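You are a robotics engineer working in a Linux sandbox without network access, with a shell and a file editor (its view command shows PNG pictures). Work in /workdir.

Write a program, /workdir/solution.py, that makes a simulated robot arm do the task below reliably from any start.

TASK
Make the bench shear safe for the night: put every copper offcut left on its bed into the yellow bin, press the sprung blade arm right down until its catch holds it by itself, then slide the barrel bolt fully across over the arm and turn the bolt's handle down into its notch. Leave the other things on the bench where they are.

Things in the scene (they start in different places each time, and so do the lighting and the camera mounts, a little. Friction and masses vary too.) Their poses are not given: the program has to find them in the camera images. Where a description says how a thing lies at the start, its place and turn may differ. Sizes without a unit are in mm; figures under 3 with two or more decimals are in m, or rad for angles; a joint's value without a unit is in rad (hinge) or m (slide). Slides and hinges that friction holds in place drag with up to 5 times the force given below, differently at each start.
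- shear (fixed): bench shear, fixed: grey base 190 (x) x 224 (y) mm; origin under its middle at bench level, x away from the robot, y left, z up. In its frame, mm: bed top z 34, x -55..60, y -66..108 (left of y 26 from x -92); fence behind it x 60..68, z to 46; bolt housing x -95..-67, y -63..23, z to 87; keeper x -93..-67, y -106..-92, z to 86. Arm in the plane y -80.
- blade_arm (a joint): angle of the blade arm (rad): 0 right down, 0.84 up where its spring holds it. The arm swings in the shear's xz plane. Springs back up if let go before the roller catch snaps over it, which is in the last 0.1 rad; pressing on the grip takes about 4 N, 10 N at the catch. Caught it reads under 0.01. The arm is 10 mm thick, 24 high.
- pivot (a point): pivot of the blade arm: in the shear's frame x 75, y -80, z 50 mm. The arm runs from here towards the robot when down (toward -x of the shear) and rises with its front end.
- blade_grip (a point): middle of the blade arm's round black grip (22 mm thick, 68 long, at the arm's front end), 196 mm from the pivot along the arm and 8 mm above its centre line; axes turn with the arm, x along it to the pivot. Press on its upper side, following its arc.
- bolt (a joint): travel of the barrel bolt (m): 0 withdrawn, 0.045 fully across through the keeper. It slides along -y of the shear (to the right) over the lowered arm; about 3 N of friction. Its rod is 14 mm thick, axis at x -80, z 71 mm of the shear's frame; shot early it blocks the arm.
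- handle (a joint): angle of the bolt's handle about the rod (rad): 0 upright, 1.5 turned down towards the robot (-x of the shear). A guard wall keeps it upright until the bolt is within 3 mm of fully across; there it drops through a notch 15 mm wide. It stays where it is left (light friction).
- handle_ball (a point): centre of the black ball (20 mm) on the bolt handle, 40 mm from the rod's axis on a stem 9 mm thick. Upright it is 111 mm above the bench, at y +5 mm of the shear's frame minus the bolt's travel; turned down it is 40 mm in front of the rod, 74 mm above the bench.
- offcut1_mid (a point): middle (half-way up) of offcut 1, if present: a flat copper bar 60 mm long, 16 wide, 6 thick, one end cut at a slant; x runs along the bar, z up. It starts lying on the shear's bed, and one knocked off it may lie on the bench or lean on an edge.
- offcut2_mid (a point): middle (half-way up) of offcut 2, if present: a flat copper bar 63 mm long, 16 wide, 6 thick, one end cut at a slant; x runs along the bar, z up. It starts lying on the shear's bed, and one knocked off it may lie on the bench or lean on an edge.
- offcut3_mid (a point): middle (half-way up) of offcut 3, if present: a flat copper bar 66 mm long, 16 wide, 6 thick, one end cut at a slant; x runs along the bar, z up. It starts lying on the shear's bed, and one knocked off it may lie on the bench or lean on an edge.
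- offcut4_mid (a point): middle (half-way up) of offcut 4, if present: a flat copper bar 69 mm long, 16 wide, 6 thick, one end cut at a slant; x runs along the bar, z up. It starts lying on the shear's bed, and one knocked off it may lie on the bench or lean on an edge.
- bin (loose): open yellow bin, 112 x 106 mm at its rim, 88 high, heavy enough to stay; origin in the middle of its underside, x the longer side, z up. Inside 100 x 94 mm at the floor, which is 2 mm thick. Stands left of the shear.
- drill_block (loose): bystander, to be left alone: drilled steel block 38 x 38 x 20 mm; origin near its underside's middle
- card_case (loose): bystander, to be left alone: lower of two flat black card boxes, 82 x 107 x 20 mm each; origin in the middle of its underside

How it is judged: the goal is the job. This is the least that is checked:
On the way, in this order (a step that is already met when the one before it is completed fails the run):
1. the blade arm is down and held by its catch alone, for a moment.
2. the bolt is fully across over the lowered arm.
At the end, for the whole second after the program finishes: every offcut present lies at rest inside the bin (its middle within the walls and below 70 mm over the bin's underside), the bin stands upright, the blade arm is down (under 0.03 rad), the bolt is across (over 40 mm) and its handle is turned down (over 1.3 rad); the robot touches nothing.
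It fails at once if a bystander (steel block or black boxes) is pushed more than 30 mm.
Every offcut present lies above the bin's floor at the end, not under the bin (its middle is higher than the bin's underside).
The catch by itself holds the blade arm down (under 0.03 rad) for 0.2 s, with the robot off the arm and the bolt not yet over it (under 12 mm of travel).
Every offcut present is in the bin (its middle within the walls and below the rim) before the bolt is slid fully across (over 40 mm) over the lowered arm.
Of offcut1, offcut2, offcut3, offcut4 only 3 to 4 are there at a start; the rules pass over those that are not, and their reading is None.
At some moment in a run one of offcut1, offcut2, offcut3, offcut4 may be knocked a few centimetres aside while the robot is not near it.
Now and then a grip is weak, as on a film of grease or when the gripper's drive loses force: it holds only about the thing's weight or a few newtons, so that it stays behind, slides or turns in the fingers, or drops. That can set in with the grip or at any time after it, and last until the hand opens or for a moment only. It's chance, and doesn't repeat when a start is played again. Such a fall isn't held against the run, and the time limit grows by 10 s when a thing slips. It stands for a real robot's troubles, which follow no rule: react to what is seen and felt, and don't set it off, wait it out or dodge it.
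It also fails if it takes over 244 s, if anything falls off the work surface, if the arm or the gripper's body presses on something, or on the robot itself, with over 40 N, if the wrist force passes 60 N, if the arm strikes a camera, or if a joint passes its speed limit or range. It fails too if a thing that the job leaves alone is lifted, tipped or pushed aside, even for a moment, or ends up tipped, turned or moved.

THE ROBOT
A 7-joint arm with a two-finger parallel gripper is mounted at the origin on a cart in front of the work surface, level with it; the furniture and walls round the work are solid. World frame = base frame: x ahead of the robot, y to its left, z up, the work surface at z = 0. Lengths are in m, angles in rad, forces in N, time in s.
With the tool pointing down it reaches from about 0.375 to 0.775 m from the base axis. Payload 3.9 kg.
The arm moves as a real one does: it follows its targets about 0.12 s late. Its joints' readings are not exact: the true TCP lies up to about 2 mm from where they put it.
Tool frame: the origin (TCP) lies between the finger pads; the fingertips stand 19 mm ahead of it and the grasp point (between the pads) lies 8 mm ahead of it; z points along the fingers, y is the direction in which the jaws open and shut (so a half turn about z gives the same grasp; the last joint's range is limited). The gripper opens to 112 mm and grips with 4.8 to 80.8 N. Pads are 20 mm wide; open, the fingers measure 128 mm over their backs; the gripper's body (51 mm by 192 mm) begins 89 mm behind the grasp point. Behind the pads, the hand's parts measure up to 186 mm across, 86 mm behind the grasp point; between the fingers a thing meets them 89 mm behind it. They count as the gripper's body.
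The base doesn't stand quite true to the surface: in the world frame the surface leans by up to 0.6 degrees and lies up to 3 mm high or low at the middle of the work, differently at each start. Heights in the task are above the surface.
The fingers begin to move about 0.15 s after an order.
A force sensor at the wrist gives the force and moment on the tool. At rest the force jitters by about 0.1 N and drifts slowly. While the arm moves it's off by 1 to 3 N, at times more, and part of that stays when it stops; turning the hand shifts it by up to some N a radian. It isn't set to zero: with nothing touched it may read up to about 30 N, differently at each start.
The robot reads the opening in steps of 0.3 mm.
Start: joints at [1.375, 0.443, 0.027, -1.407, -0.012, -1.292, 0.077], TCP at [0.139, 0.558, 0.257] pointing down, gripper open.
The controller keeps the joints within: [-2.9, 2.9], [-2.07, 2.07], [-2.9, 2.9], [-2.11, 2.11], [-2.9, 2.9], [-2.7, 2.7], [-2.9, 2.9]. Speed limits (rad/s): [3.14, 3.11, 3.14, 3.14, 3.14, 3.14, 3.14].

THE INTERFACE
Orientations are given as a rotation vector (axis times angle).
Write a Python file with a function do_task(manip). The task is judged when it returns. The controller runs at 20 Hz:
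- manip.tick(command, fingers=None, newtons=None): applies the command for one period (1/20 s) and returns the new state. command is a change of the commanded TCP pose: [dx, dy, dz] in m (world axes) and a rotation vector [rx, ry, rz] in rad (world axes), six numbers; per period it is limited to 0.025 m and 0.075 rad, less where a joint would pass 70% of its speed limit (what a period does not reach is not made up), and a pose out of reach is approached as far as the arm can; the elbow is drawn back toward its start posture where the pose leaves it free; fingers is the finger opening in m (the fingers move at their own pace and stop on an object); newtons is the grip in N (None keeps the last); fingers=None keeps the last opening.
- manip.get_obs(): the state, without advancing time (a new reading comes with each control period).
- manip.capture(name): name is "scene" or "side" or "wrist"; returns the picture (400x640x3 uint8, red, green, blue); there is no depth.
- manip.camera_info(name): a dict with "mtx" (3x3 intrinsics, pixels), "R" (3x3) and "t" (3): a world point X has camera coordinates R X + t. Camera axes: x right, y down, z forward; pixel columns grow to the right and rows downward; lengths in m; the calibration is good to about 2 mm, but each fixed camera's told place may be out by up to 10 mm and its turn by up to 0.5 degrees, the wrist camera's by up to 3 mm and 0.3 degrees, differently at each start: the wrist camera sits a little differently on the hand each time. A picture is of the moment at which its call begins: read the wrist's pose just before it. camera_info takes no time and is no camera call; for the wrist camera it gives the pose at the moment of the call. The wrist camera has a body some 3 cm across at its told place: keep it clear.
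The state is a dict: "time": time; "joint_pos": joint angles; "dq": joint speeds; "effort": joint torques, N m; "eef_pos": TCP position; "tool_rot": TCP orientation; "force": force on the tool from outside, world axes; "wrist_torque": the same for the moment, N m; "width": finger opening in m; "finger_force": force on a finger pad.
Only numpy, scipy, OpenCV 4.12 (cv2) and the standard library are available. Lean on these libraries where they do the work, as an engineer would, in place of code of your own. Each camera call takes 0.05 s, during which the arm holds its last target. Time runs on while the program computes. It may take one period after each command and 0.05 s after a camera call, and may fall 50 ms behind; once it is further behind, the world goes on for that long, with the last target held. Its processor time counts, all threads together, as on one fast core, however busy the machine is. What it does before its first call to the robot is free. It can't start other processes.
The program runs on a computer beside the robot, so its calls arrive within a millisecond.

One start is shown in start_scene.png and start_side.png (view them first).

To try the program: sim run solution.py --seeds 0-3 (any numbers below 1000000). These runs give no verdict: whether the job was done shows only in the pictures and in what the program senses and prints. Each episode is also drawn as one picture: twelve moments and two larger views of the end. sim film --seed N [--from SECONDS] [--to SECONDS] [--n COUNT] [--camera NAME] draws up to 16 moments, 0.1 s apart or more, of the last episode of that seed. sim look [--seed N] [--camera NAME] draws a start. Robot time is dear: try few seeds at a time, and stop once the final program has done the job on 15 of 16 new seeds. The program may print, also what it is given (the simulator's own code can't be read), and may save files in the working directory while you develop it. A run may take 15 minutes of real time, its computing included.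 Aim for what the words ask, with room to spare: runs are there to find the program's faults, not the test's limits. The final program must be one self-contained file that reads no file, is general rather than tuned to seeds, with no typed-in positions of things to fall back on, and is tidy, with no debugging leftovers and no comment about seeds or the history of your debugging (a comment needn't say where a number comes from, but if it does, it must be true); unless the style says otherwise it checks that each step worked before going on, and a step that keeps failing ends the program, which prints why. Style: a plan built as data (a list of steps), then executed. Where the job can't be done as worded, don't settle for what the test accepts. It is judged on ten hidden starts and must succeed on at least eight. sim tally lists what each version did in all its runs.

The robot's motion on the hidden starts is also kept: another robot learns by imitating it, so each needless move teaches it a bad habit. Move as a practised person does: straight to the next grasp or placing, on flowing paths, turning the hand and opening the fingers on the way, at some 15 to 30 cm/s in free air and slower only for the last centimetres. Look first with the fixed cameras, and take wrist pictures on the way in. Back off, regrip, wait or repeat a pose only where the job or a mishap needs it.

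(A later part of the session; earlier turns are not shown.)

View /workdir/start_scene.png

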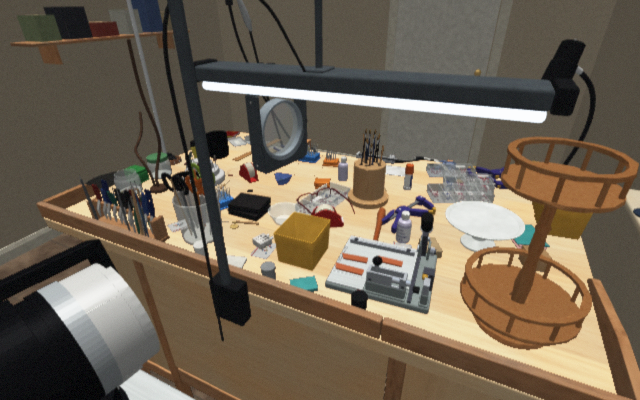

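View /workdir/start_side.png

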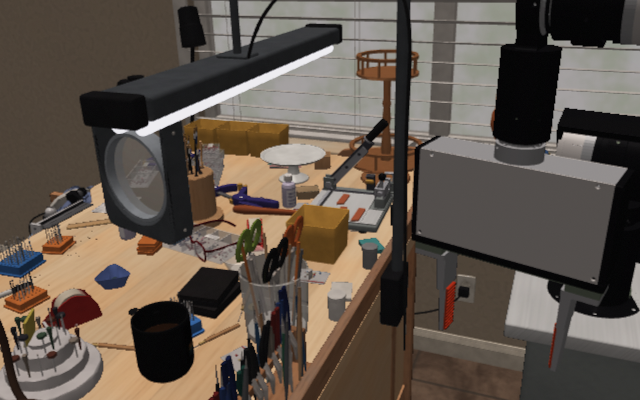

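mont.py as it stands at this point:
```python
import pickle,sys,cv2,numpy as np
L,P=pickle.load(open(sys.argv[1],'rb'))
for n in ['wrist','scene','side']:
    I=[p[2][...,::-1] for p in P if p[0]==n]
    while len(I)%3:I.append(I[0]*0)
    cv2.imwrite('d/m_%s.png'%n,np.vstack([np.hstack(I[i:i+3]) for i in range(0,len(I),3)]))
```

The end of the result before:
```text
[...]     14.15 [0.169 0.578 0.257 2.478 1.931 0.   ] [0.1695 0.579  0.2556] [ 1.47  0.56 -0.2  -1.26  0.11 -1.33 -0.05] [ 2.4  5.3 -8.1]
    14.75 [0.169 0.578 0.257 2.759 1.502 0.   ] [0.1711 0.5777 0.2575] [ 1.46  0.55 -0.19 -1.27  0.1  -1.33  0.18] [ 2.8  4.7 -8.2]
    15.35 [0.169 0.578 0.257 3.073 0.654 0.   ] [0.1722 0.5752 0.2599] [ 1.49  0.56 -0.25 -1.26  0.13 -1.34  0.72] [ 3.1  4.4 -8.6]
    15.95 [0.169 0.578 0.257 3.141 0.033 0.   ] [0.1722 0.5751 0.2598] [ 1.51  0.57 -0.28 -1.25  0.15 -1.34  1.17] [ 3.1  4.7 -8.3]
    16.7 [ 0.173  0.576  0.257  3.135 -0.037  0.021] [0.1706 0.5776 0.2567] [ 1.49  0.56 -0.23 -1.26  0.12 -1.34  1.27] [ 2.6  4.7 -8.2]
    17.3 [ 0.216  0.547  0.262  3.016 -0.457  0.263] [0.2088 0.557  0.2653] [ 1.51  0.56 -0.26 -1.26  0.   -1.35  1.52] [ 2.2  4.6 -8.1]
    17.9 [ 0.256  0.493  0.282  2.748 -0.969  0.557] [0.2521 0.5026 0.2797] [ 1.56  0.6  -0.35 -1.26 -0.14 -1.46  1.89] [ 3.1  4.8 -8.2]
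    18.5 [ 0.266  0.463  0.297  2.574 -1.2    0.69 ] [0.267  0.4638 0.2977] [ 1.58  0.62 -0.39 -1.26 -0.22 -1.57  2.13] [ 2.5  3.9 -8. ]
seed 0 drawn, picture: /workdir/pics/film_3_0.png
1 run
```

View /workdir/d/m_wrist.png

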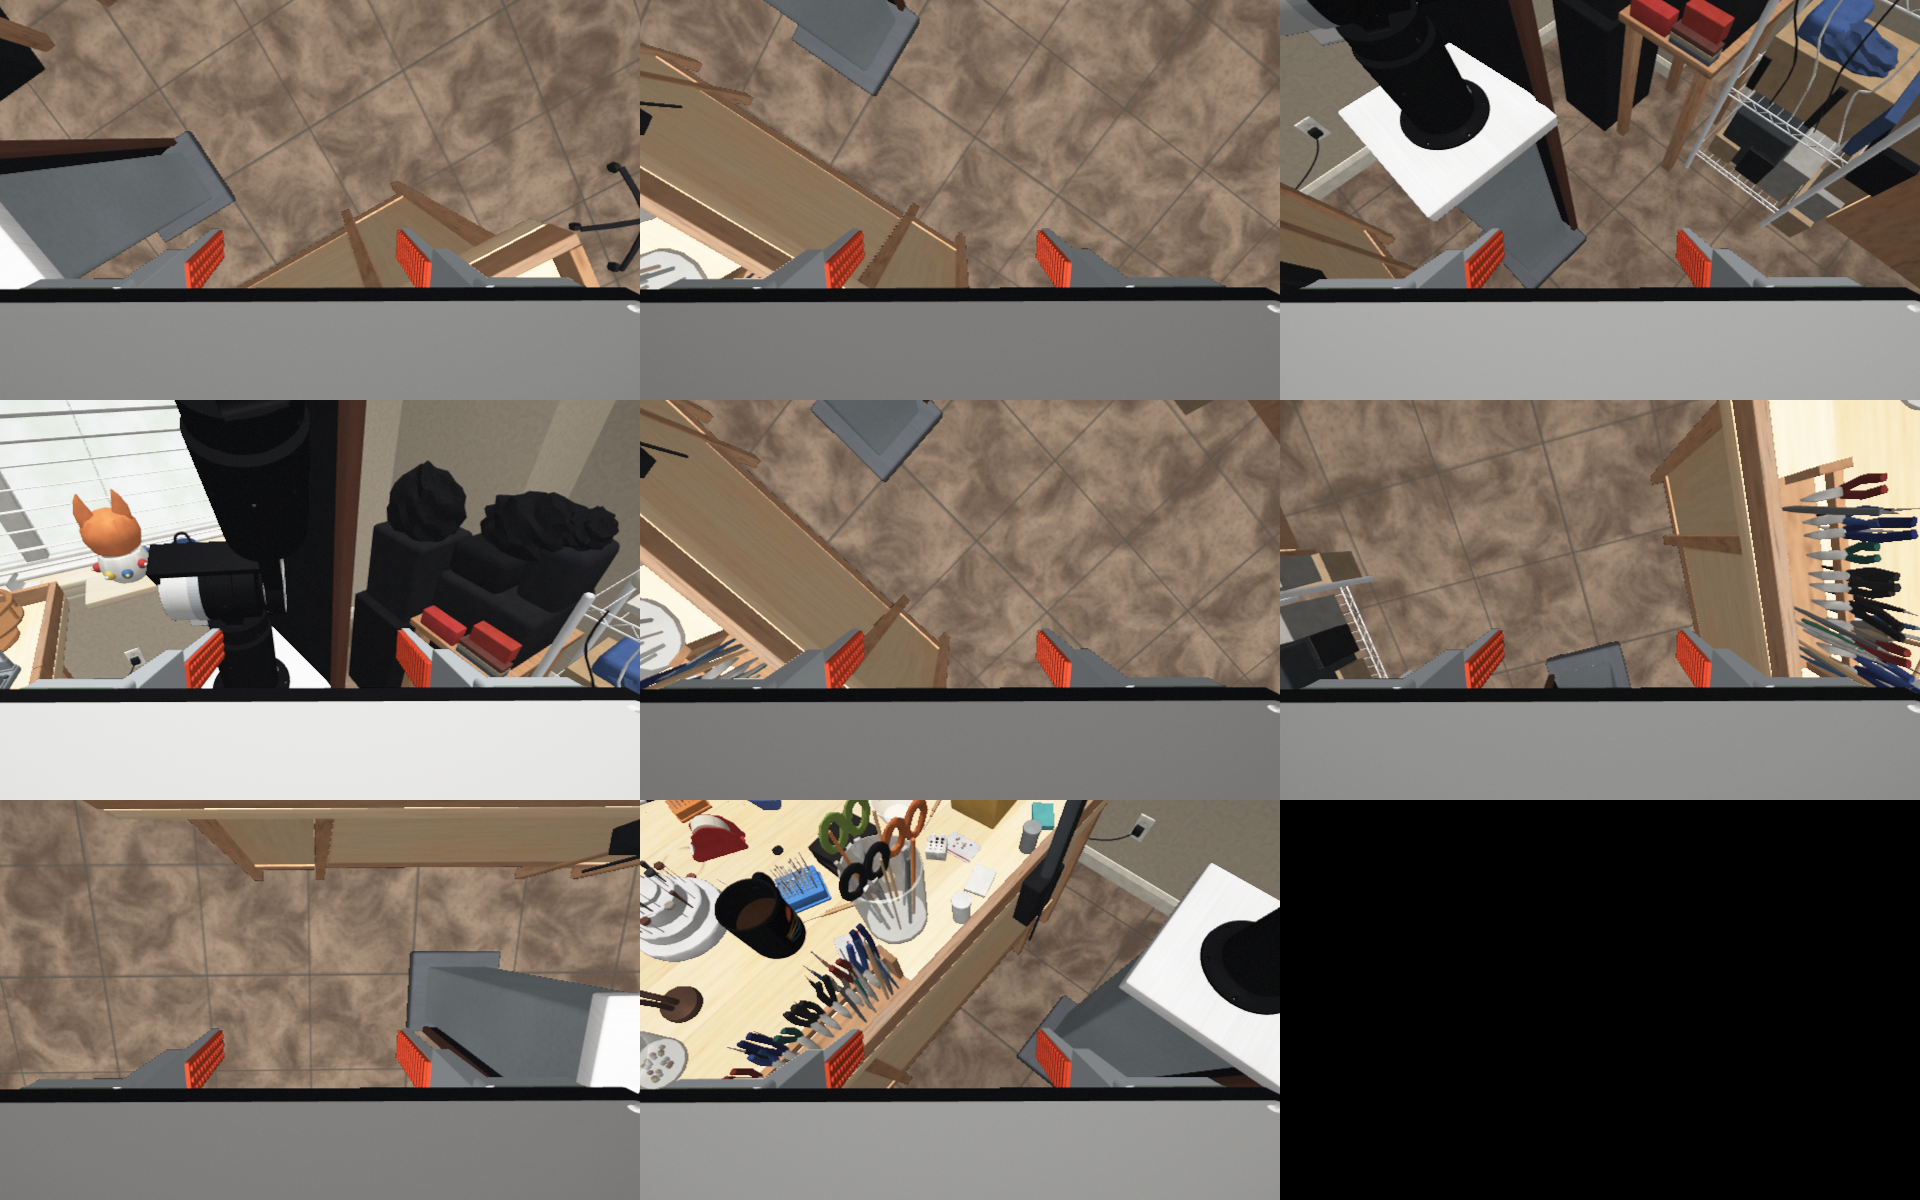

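```bash
cd /workdir; cp d/survey.pkl d/s1.pkl; cat > kin.py <<'E'
import pickle,numpy as np
from scipy.spatial.transform import Rotation as Ro
from scipy.optimize import least_squares
np.set_printoptions(precision=4,suppress=True,linewidth=150)
AX=np.array([[0,0,1],[0,1,0],[0,0,1],[0,-1,0],[0,0,1],[0,-1,0],[0,0,1.]])
L=pickle.load(open('d/s1.pkl','rb'))[0]+pickle.load(open('d/s0.pkl','rb'))[0]
Q=np.array([o['joint_pos'] for _,o in L]);P=np.array([o['eef_pos'] for _,o in L]);RT=Ro.from_rotvec([o['tool_rot'] for _,o in L])
R=Ro.identity(len(Q));Rs=[]
for i in range(7):
    R=R*Ro.from_rotvec(Q[:,i:i+1]*AX[i]);Rs.append(R.as_matrix())
e=(R.inv()*RT).as_rotvec();print(e.mean(0),e.std(0))
# offsets after each joint; drop the ones along the next axis duplicates
idx=[(0,0),(0,1),(0,2),(1,0),(1,2),(2,0),(2,1),(3,0),(3,2),(4,0),(4,1),(5,0),(5,2),(6,0),(6,1)]
A=np.stack([Rs[i][:,:,k].ravel() for i,k in idx],1)
x,res,rk,sv=np.linalg.lstsq(A,P.ravel(),rcond=None)
print(list(zip(idx,x.round(4))),np.abs(A@x-P.ravel()).max(),sv)
import cv2
PP=pickle.load(open('d/s1.pkl','rb'))[1];W=[p for p in PP if p[0]=='wrist']
def ray(c,uv):
    R=c['R'];o=-R.T@c['t'];d=R.T@np.linalg.solve(c['mtx'],[*uv,1]);return o,d/np.linalg.norm(d)
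def pl(c,uv,z):
    o,d=ray(c,uv);return o+d*(z-o[2])/d[2]
c=W[2][1]
for uv in [(58,112),(168,43),(277,120),(150,217),(263,110),(222,78)]:print(uv,pl(c,uv,0))
cv2.imwrite('d/a.png',cv2.resize(np.vstack([W[2][2],W[3][2]])[...,::-1],None,fx=2,fy=2))
E
python3 kin.py
```

View /workdir/d/a.png

```text
[-0.      0.      0.8661] [0.     0.     3.0199]
[((0, 0), np.float64(0.0)), ((0, 1), np.float64(0.0764)), ((0, 2), np.float64(0.2766)), ((1, 0), np.float64(-0.0)), ((1, 2), np.float64(0.4656)), ((2, 0), np.float64(0.0)), ((2, 1), np.float64(-0.0687)), ((3, 0), np.float64(0.0)), ((3, 2), np.float64(0.3869)), ((4, 0), np.float64(-0.0)), ((4, 1), np.float64(-0.0463)), ((5, 0), np.float64(-0.0)), ((5, 2), np.float64(0.3324)), ((6, 0), np.float64(0.0)), ((6, 1), np.float64(-0.0))] 1.27675647831893e-15 [43.6555 41.6107 33.4649 18.8468 18.69    5.9338  5.2017  3.4384  2.6441  2.0555  1.3927  0.8957  0.488   0.1868  0.1102]
(58, 112) [ 0.1558 -0.1555 -0.    ]
(168, 43) [-0.1072 -0.1606 -0.    ]
(277, 120) [-0.1381  0.1658  0.    ]
(150, 217) [0.1507 0.1629 0.    ]
(263, 110) [-0.1347  0.128   0.    ]
(222, 78) [-0.1288  0.0045  0.    ]
```

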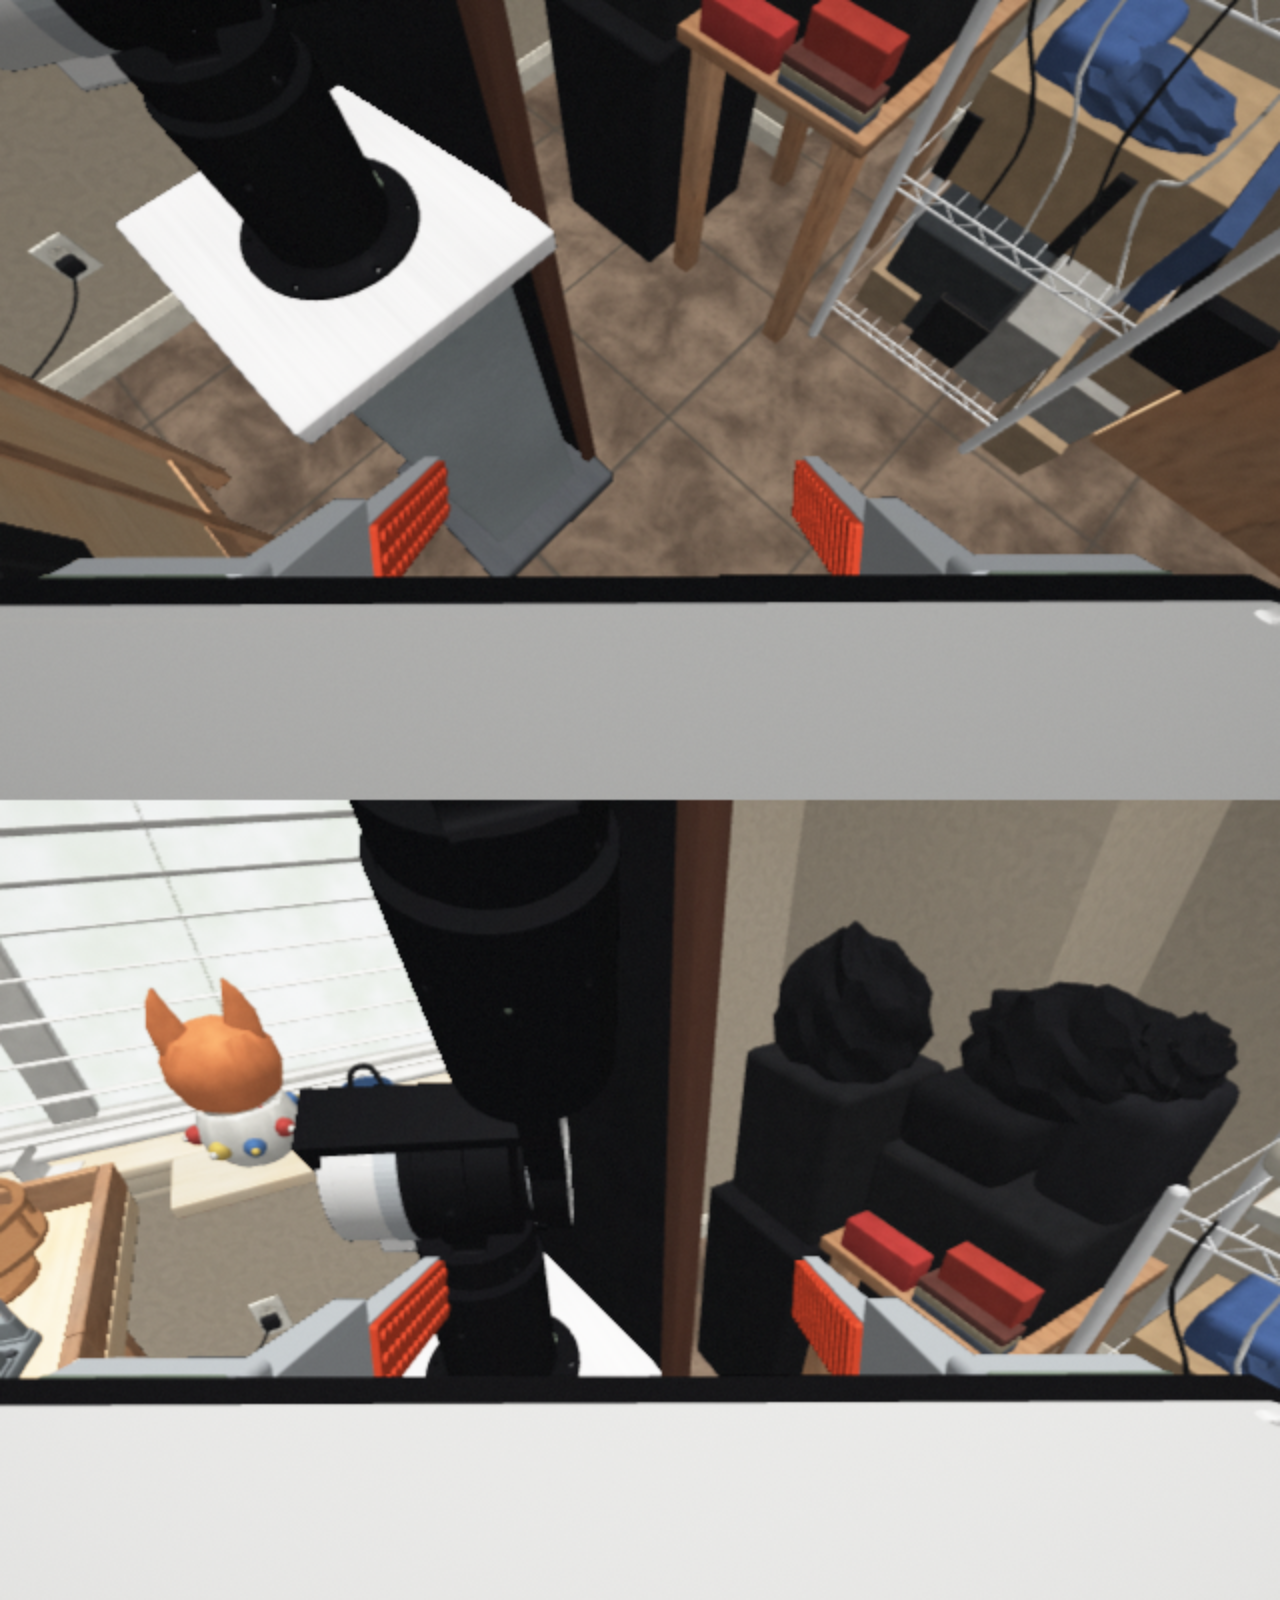

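```bash
cd /workdir; cat > arm.py <<'E'
import numpy as np
from scipy.spatial.transform import Rotation as Ro
np.set_printoptions(precision=3,suppress=True,linewidth=170)
AX=np.array([[0,0,1],[0,1,0],[0,0,1],[0,-1,0],[0,0,1],[0,-1,0],[0,0,1.]])
OFF=np.array([[0,.0764,.2766],[0,0,.4656],[0,-.0687,0],[0,0,.3869],[0,-.0463,0],[0,0,.3324],[0,0,0]])
Q0=np.array([1.375,.443,.027,-1.407,-.012,-1.292,.077]);LIM=np.array([2.9,2.07,2.9,2.11,2.9,2.7,2.9])
def rot(a,t):
    c,s=np.cos(t),np.sin(t)
    if a[2]:return np.array([[c,-s,0],[s,c,0],[0,0,1]])
    s*=a[1];return np.array([[c,0,s],[0,1,0],[-s,0,c]])
def fk(q):
    R=np.eye(3);p=np.zeros(3);ps=[];ax=[]
    for i in range(7):
        ps.append(p);ax.append(R@AX[i]);R=R@rot(AX[i],q[i]);p=p+R@OFF[i]
    ps=np.array(ps);ax=np.array(ax)
    J=np.vstack([np.cross(ax,p-ps).T,ax.T])
    return p,R@np.diag([-1,-1,1]),J,ps,ax
def step(q,p,R,k,w=np.ones(7)):
    for it in range(3):
        pp,RR,J,_,_=fk(q);e=np.r_[p-pp,Ro.from_matrix(R@RR.T).as_rotvec()]
        Ji=J.T@np.linalg.inv(J@J.T+1e-6*np.eye(6))
        q=q+Ji@e+((np.eye(7)-Ji@J)@(k*w*(Q0-q)) if it==0 else 0)
    return q
E
cat > fitc.py <<'E'
from arm import *
import pickle
from scipy.optimize import least_squares
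L=pickle.load(open('d/s1.pkl','rb'))[0]
Q=np.array([o['joint_pos'] for _,o in L])
def sim(x):
    q=Q0.copy();out=[]
    for c,o in L:
        q=step(q,c[:3],Ro.from_rotvec(c[3:]).as_matrix(),x[0],np.r_[1,1,x[1],1,x[2],1,x[3]]);out.append(q)
    return np.array(out)
def res(x):
    o=sim(x);return (.6*o[1:-2]+.4*o[:-3]-Q[3:])[:,[0,2,4]].ravel()
for x in ([.0,1,1,1],[.02,1,1,1],[.05,1,1,1],[.05,1,1,0]):print(x,res(x).std())
r=least_squares(res,[.03,1,1,.5],max_nfev=15);print(r.x,r.fun.std())
o=sim(r.x)
for i in range(0,len(L),20):print(o[i],Q[min(i+2,len(L)-1)])
E
python3 fitc.py
```

```text
[0.0, 1, 1, 1] 0.216227726074121
[0.02, 1, 1, 1] 0.23832143045878407
[0.05, 1, 1, 1] 0.24159303402375634
[0.05, 1, 1, 0] 0.08313784358995152
[0.028 0.603 1.024 0.039] 0.004927818717297493
[ 1.375  0.444  0.028 -1.408 -0.012 -1.292  0.074] [ 1.375  0.444  0.027 -1.408 -0.012 -1.292  0.073]
[ 1.257  0.456  0.166 -1.383 -0.076 -1.309 -0.706] [ 1.26   0.448  0.164 -1.387 -0.072 -1.306 -0.692]
[ 1.223  0.474  0.197 -1.355 -0.092 -1.321 -1.196] [ 1.215  0.472  0.206 -1.356 -0.096 -1.322 -1.196]
[ 1.17   0.464  0.276 -1.373 -0.126 -1.322 -1.943] [ 1.171  0.473  0.28  -1.366 -0.124 -1.324 -1.927]
[ 1.184  0.467  0.256 -1.366 -0.106 -1.336 -2.318] [ 1.174  0.466  0.27  -1.369 -0.111 -1.34  -2.314]
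[ 1.146  0.495  0.301 -1.299  0.181 -1.786 -2.459] [ 1.146  0.486  0.305 -1.3    0.174 -1.782 -2.453]
[ 1.151  0.508  0.29  -1.277  0.257 -1.96  -2.494] [ 1.144  0.508  0.297 -1.276  0.255 -1.958 -2.489]
[ 1.135  0.532  0.321 -1.252  0.384 -2.4   -2.539] [ 1.137  0.532  0.321 -1.251  0.384 -2.397 -2.535]
[ 1.169  0.518  0.271 -1.27   0.216 -2.094 -2.606] [ 1.164  0.53   0.273 -1.26   0.225 -2.109 -2.604]
[ 1.271  0.486  0.124 -1.335 -0.049 -1.344 -2.539] [ 1.266  0.497  0.126 -1.325 -0.043 -1.358 -2.544]
[ 1.312  0.495  0.061 -1.325 -0.03  -1.323 -2.351] [ 1.311  0.488  0.062 -1.327 -0.032 -1.325 -2.357]
[ 1.411  0.527 -0.1   -1.289  0.052 -1.328 -1.482] [ 1.41   0.519 -0.1   -1.292  0.051 -1.325 -1.496]
[ 1.485  0.559 -0.228 -1.261  0.124 -1.335 -0.493] [ 1.487  0.551 -0.233 -1.265  0.124 -1.329 -0.507]
[ 1.474  0.554 -0.208 -1.265  0.112 -1.334 -0.057] [ 1.482  0.555 -0.219 -1.261  0.118 -1.333 -0.061]
[ 1.482  0.558 -0.223 -1.262  0.121 -1.335  0.452] [ 1.477  0.55  -0.221 -1.267  0.116 -1.335  0.44 ]
[ 1.51   0.572 -0.274 -1.251  0.151 -1.339  1.221] [ 1.508  0.565 -0.277 -1.254  0.149 -1.34   1.213]
[ 1.506  0.569 -0.256 -1.266  0.024 -1.35   1.466] [ 1.498  0.56  -0.248 -1.264  0.026 -1.345  1.461]
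[ 1.589  0.628 -0.397 -1.254 -0.184 -1.529  2.043] [ 1.576  0.616 -0.38  -1.26  -0.188 -1.523  2.04 ]
```

```bash
cd /workdir; cat > probe.py <<'E'
import numpy as np, cv2, pickle, time
from scipy.spatial.transform import Rotation as Ro
def RR(yaw): return Ro.from_euler('z',yaw)*Ro.from_euler('x',np.pi)
def do_task(m):
    o=m.get_obs(); L=[];P=[]
    def snap(ns):
        for n in ns:
            ob=m.get_obs(); P.append((n,m.camera_info(n),m.capture(n),ob))
    st={'p':o['eef_pos'].copy(),'R':Ro.from_rotvec(o['tool_rot'])}
    C=.3324
    def go(W,yaw,tilt,T,guard=99):
        W=np.array(W)+[0,0,C];f0=m.get_obs()['force']
        R1=RR(np.radians(yaw))*Ro.from_euler('y',np.radians(tilt));R0=st['R'];Wa=st['p']-R0.apply([0,0,C])
        n=int(T*20)
        for i in range(1,n+6):
            u=min(i/n,1);u=u*u*(3-2*u);R=Ro.from_rotvec((R1*R0.inv()).as_rotvec()*u)*R0
            p=Wa+(W-Wa)*u+R.apply([0,0,C])
            ob=m.tick(np.r_[p-st['p'],(R*st['R'].inv()).as_rotvec()]);st['p']=p;st['R']=R;L.append((np.r_[p,R.as_rotvec()],ob))
            if np.linalg.norm(ob['force']-f0)>guard: print('TOUCH',ob);break
        snap(['scene','side','wrist'])
    try:
        go([.27,.49,.29],55,0,1.2)
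        go([.30,.40,.36],10,0,1.5)
        go([.27,.40,.50],-50,0,1.8)
        go([.22,.46,.50],-60,70,2.2)
        go([.22,.46,.50],-60,0,2)
        go([.37,.25,.30],0,0,2.5)
        go([.37,.195,.30],0,0,5,5)
        go([.37,.25,.30],0,0,1)
    finally:
        pickle.dump((L,P),open('d/s2.pkl','wb'))
        for q,ob in L[::12]: print(round(ob['time'],2),ob['eef_pos'].round(4),ob['joint_pos'].round(2),ob['force'].round(1))
E
sim run probe.py --seeds 0;python3 mont.py d/s2.pkl
```

View /workdir/d/m_wrist.png

View /workdir/d/m_scene.png

```text
seed 0: ran (20.35 s)
  peaks (forces smoothed over 0.04 s; joint_speed as a share of its limit): {'wrist_N': 19.86, 'joint_speed': 0.3}
  printed:
    TOUCH {'time': 17.5, 'joint_pos': array([ 0.70126362,  0.12537682, -0.1181372 , -1.72522591,  0.01459486,
           -1.28983954,  0.58027007]), 'dq': array([-0.01206462, -0.01059555,  0.00267139, -0.00510618,  0.00375659,
            0.02320637,  0.0010646 ]), 'effort': array([-12.28125168, -33.92782195,  -6.72293711,   6.25866714,
            -2.61046992,   0.86665198,  -0.77295759]), 'eef_pos': array([0.3703059 , 0.20385358, 0.30071463]), 'tool_rot': array([-3.14106162e+00,  3.80898788e-04, -3.29765607e-03]), 'force': array([ 0.73994163, 12.17561426, -8.0352356 ]), 'wrist_torque': array([ 0.95327864,  0.19797868, -0.26391705]), 'finger_force': 0.0, 'width': 0.111969}
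    0.05 [0.1392 0.5575 0.2568] [ 1.37  0.44  0.03 -1.41 -0.01 -1.29  0.08] [ 2.5  4.9 -8.2]
    0.65 [0.1951 0.5289 0.2713] [ 1.3   0.42 -0.02 -1.41  0.01 -1.31  0.11] [ 2.2  5.8 -8.1]
    1.25 [0.269  0.4907 0.29  ] [ 1.19  0.41 -0.07 -1.38  0.03 -1.35  0.15] [ 2.8  4.8 -8.2]
    2.0 [0.2715 0.4846 0.2986] [ 1.17  0.39 -0.07 -1.38  0.03 -1.37  0.22] [ 2.5  5.1 -8.4]
    2.6 [0.2893 0.4353 0.3366] [ 1.16  0.33 -0.14 -1.38  0.04 -1.43  0.56] [ 2.7  4.2 -8.4]
    3.2 [0.3005 0.4003 0.3607] [ 1.13  0.28 -0.17 -1.38  0.04 -1.48  0.79] [ 2.8  4.3 -8.2]
    3.95 [0.2963 0.3983 0.3714] [ 1.12  0.27 -0.15 -1.37  0.04 -1.51  0.9 ] [ 3.1  4.7 -8.8]
    4.55 [0.2838 0.3991 0.4324] [ 1.14  0.26 -0.15 -1.23  0.04 -1.67  1.38] [ 3.6  4.9 -8.9]
    5.15 [0.2732 0.3963 0.4929] [ 1.15  0.26 -0.15 -1.07  0.04 -1.82  1.83] [ 2.   3.5 -8.7]
    5.9 [0.2714 0.3986 0.5012] [ 1.14  0.26 -0.12 -1.04  0.02 -1.85  1.91] [ 2.7  3.7 -8. ]
    6.5 [0.3123 0.3376 0.5152] [ 1.16  0.27 -0.11 -1.05 -0.24 -1.93  1.89] [ 1.6  4.  -8.7]
    7.1 [0.3629 0.2433 0.5939] [ 1.23  0.31 -0.17 -1.06 -0.7  -2.07  1.78] [ 3.1  4.2 -7.2]
    7.7 [0.3779 0.1945 0.6966] [ 1.3   0.35 -0.27 -1.05 -1.09 -2.13  1.61] [ 2.5  4.4 -7.9]
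    8.45 [0.3759 0.19   0.7187] [ 1.35  0.37 -0.34 -1.04 -1.15 -2.12  1.57] [ 2.3  4.1 -7.1]
    9.05 [0.3554 0.2311 0.6327] [ 1.35  0.37 -0.32 -1.02 -0.82 -2.13  1.75] [ 2.1  3.  -7.1]
    9.65 [0.2842 0.3509 0.5234] [ 1.33  0.35 -0.21 -0.98 -0.29 -2.04  2.06] [ 3.7  3.1 -7.9]
    10.25 [0.2237 0.4546 0.4966] [ 1.28  0.33 -0.12 -0.96  0.01 -1.88  2.21] [ 1.8  4.5 -8.3]
    11.0 [0.2223 0.4574 0.4973] [ 1.24  0.31 -0.07 -0.98  0.02 -1.85  2.21] [ 2.7  4.1 -8.3]
    11.6 [0.2532 0.4131 0.4537] [ 1.15  0.23 -0.07 -1.2   0.02 -1.71  1.88] [ 2.2  4.2 -8. ]
    12.2 [0.3056 0.3407 0.3848] [ 1.01  0.17 -0.1  -1.45  0.02 -1.52  1.34] [ 3.1  3.5 -7.4]
    12.8 [0.3534 0.2743 0.3263] [ 0.86  0.16 -0.13 -1.62  0.02 -1.36  0.84] [ 2.7  4.5 -8.3]
    13.4 [0.3702 0.2503 0.3021] [ 0.8   0.18 -0.14 -1.66  0.02 -1.3   0.66] [ 3.   4.5 -8.2]
    14.15 [0.3699 0.2492 0.2994] [ 0.79  0.18 -0.13 -1.67  0.02 -1.3   0.66] [ 2.9  4.8 -8.1]
    14.75 [0.37   0.2445 0.3004] [ 0.77  0.17 -0.12 -1.67  0.02 -1.3   0.65] [ 3.   4.4 -8.2]
    15.35 [0.3701 0.2364 0.3006] [ 0.76  0.16 -0.12 -1.68  0.02 -1.3   0.64] [ 3.1  4.3 -8.3]
    15.95 [0.3701 0.2272 0.3006] [ 0.74  0.15 -0.12 -1.7   0.02 -1.29  0.62] [ 3.1  4.7 -8.2]
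    16.55 [0.3699 0.2178 0.3006] [ 0.72  0.14 -0.12 -1.71  0.02 -1.29  0.6 ] [ 2.9  4.7 -8.2]
    17.15 [0.3699 0.2085 0.3006] [ 0.71  0.13 -0.12 -1.72  0.02 -1.29  0.59] [ 2.9  4.5 -8. ]
    17.9 [0.3708 0.2041 0.3009] [ 0.7   0.12 -0.12 -1.73  0.01 -1.29  0.58] [ 5.5 12.3 -8.6]
    18.5 [0.3704 0.2416 0.3006] [ 0.73  0.16 -0.08 -1.68  0.01 -1.3   0.65] [ 2.8  4.4 -8.3]
seed 0 drawn, picture: /workdir/pics/film_4_0.png
1 run
```

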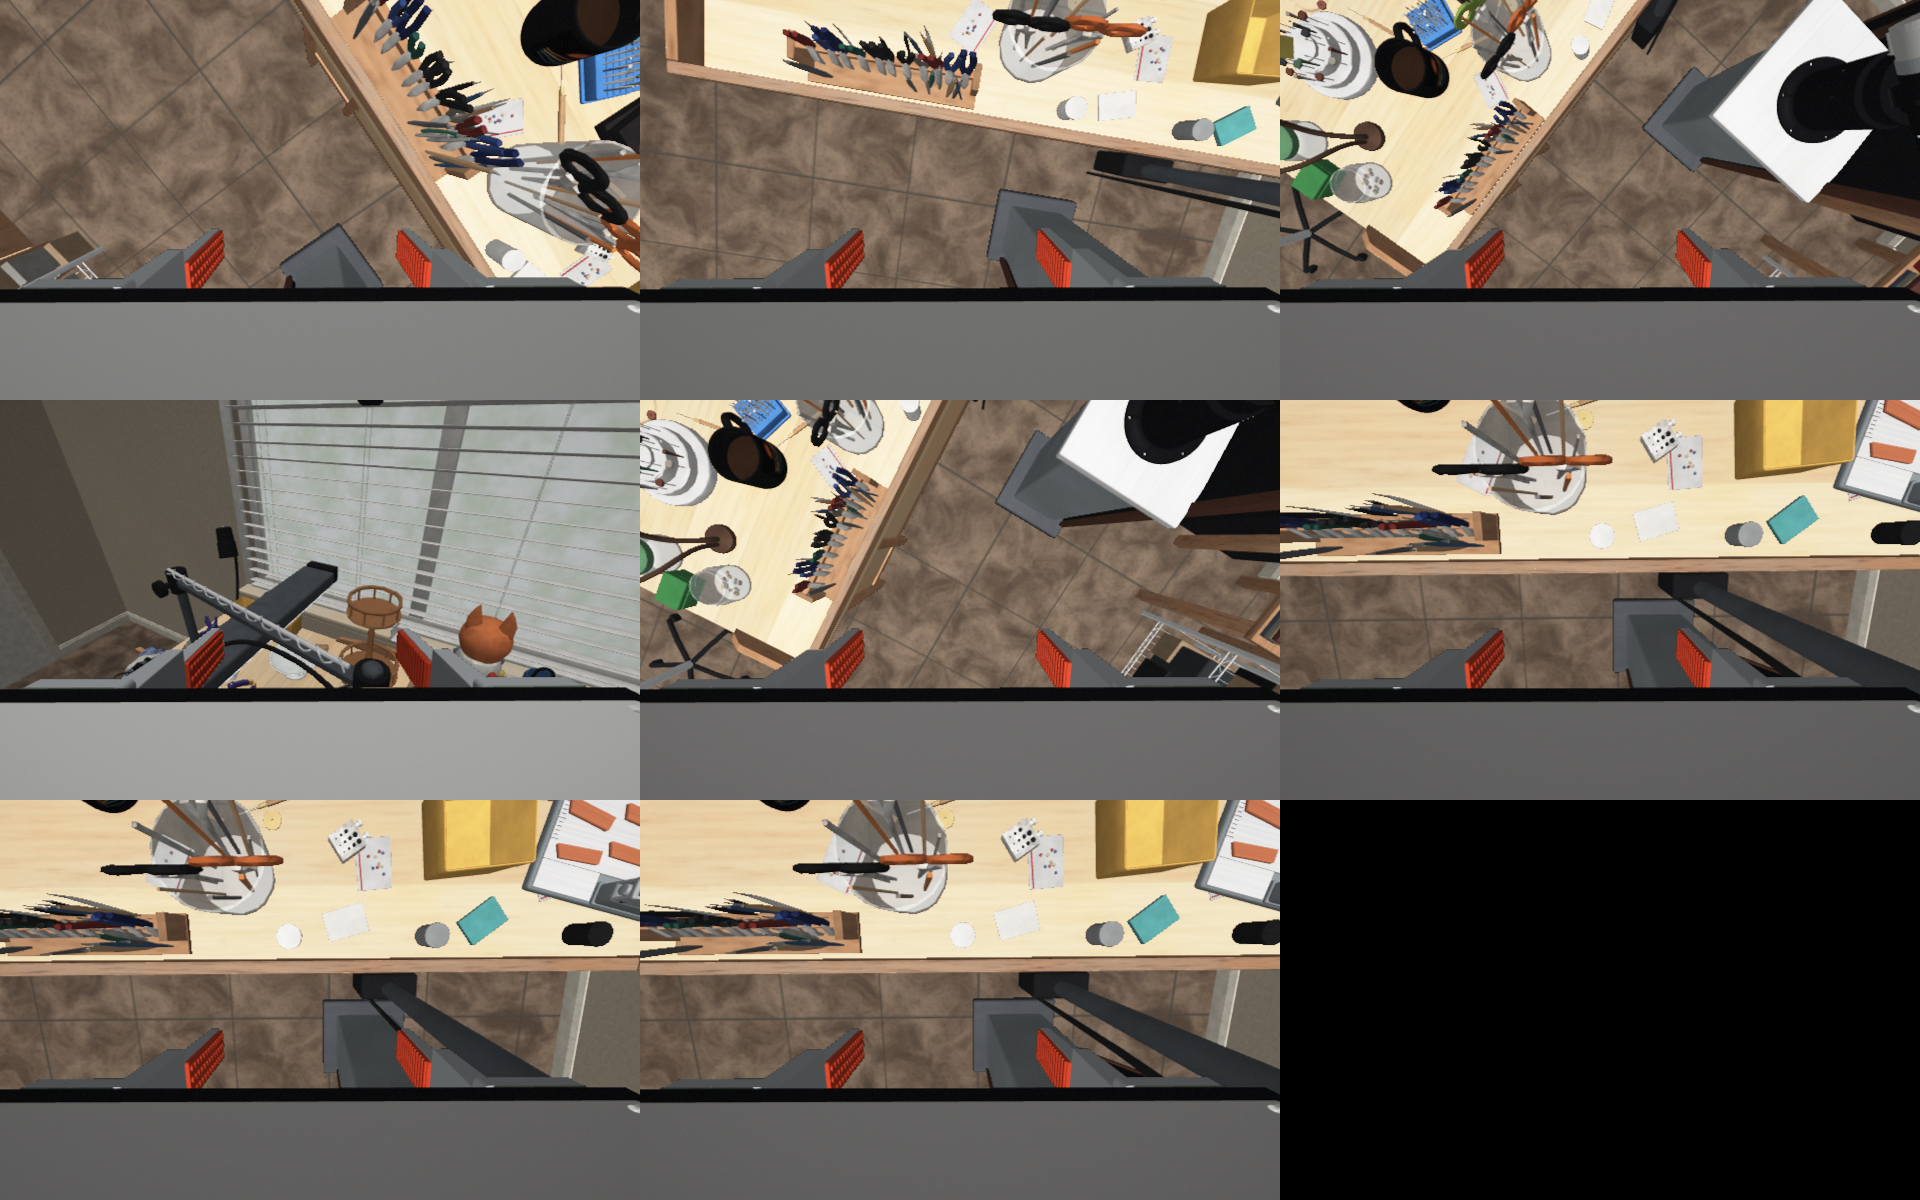

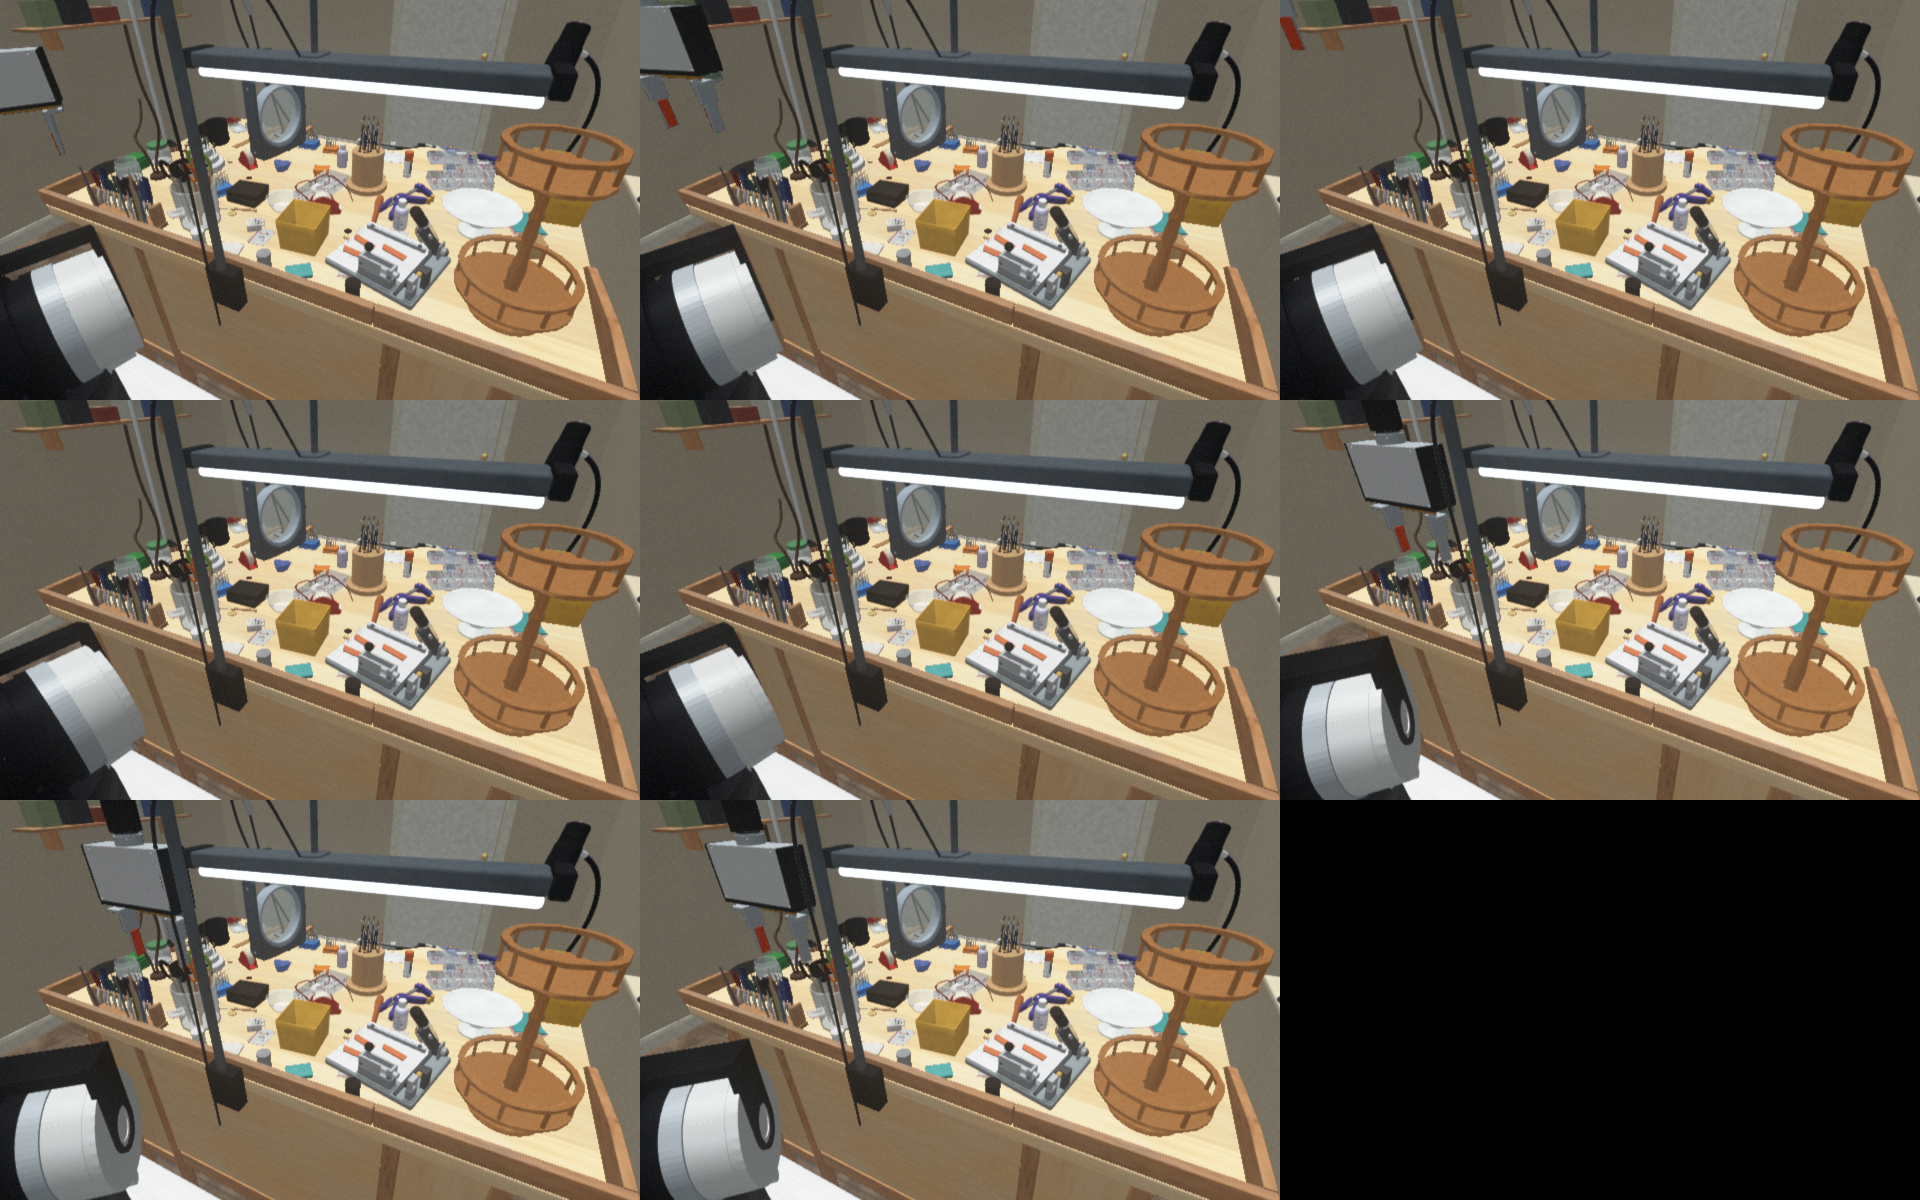

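```bash
cd /workdir; cat > fitc.py <<'E'
from arm import *
import pickle
from scipy.optimize import least_squares
Ls=[pickle.load(open('d/s%d.pkl'%i,'rb'))[0] for i in (1,2)]
def res(x):
  r=[]
  for L in Ls:
    Q=np.array([o['joint_pos'] for _,o in L])
    q=Q0.copy();out=[];t=0
    for c,o in L:
        q=step(q,c[:3],Ro.from_rotvec(c[3:]).as_matrix(),1,x);out.append(q)
    o=np.array(out);r.append((.6*o[1:-2]+.4*o[:-3]-Q[3:])[:,[0,2,4]].ravel())
  return np.concatenate(r)
r=least_squares(res,[0,.02,.03,.02,.03,.02,0],max_nfev=10);print(r.x*100,r.fun.std())
E
python3 fitc.py; python3 -c "
import pickle,cv2,numpy as np
P=pickle.load(open('d/s2.pkl','rb'))[1]
W=[p for p in P if p[0]=='wrist'];S=[p for p in P if p[0]=='side']
cv2.imwrite('d/a.png',cv2.resize(W[3][2][100:300,130:450,::-1],None,fx=4,fy=4,interpolation=cv2.INTER_CUBIC))
g=lambda im:(255*(im/255.)**.6).astype('u1')
cv2.imwrite('d/b.png',g(np.vstack([np.hstack([S[0][2],S[1][2]]),np.hstack([S[5][2],S[6][2]])])[...,::-1]))
"
```

View /workdir/d/a.png

View /workdir/d/b.png

```text
[0.215 0.633 2.756 2.49  2.523 3.263 0.029] 0.002860692176679478
```

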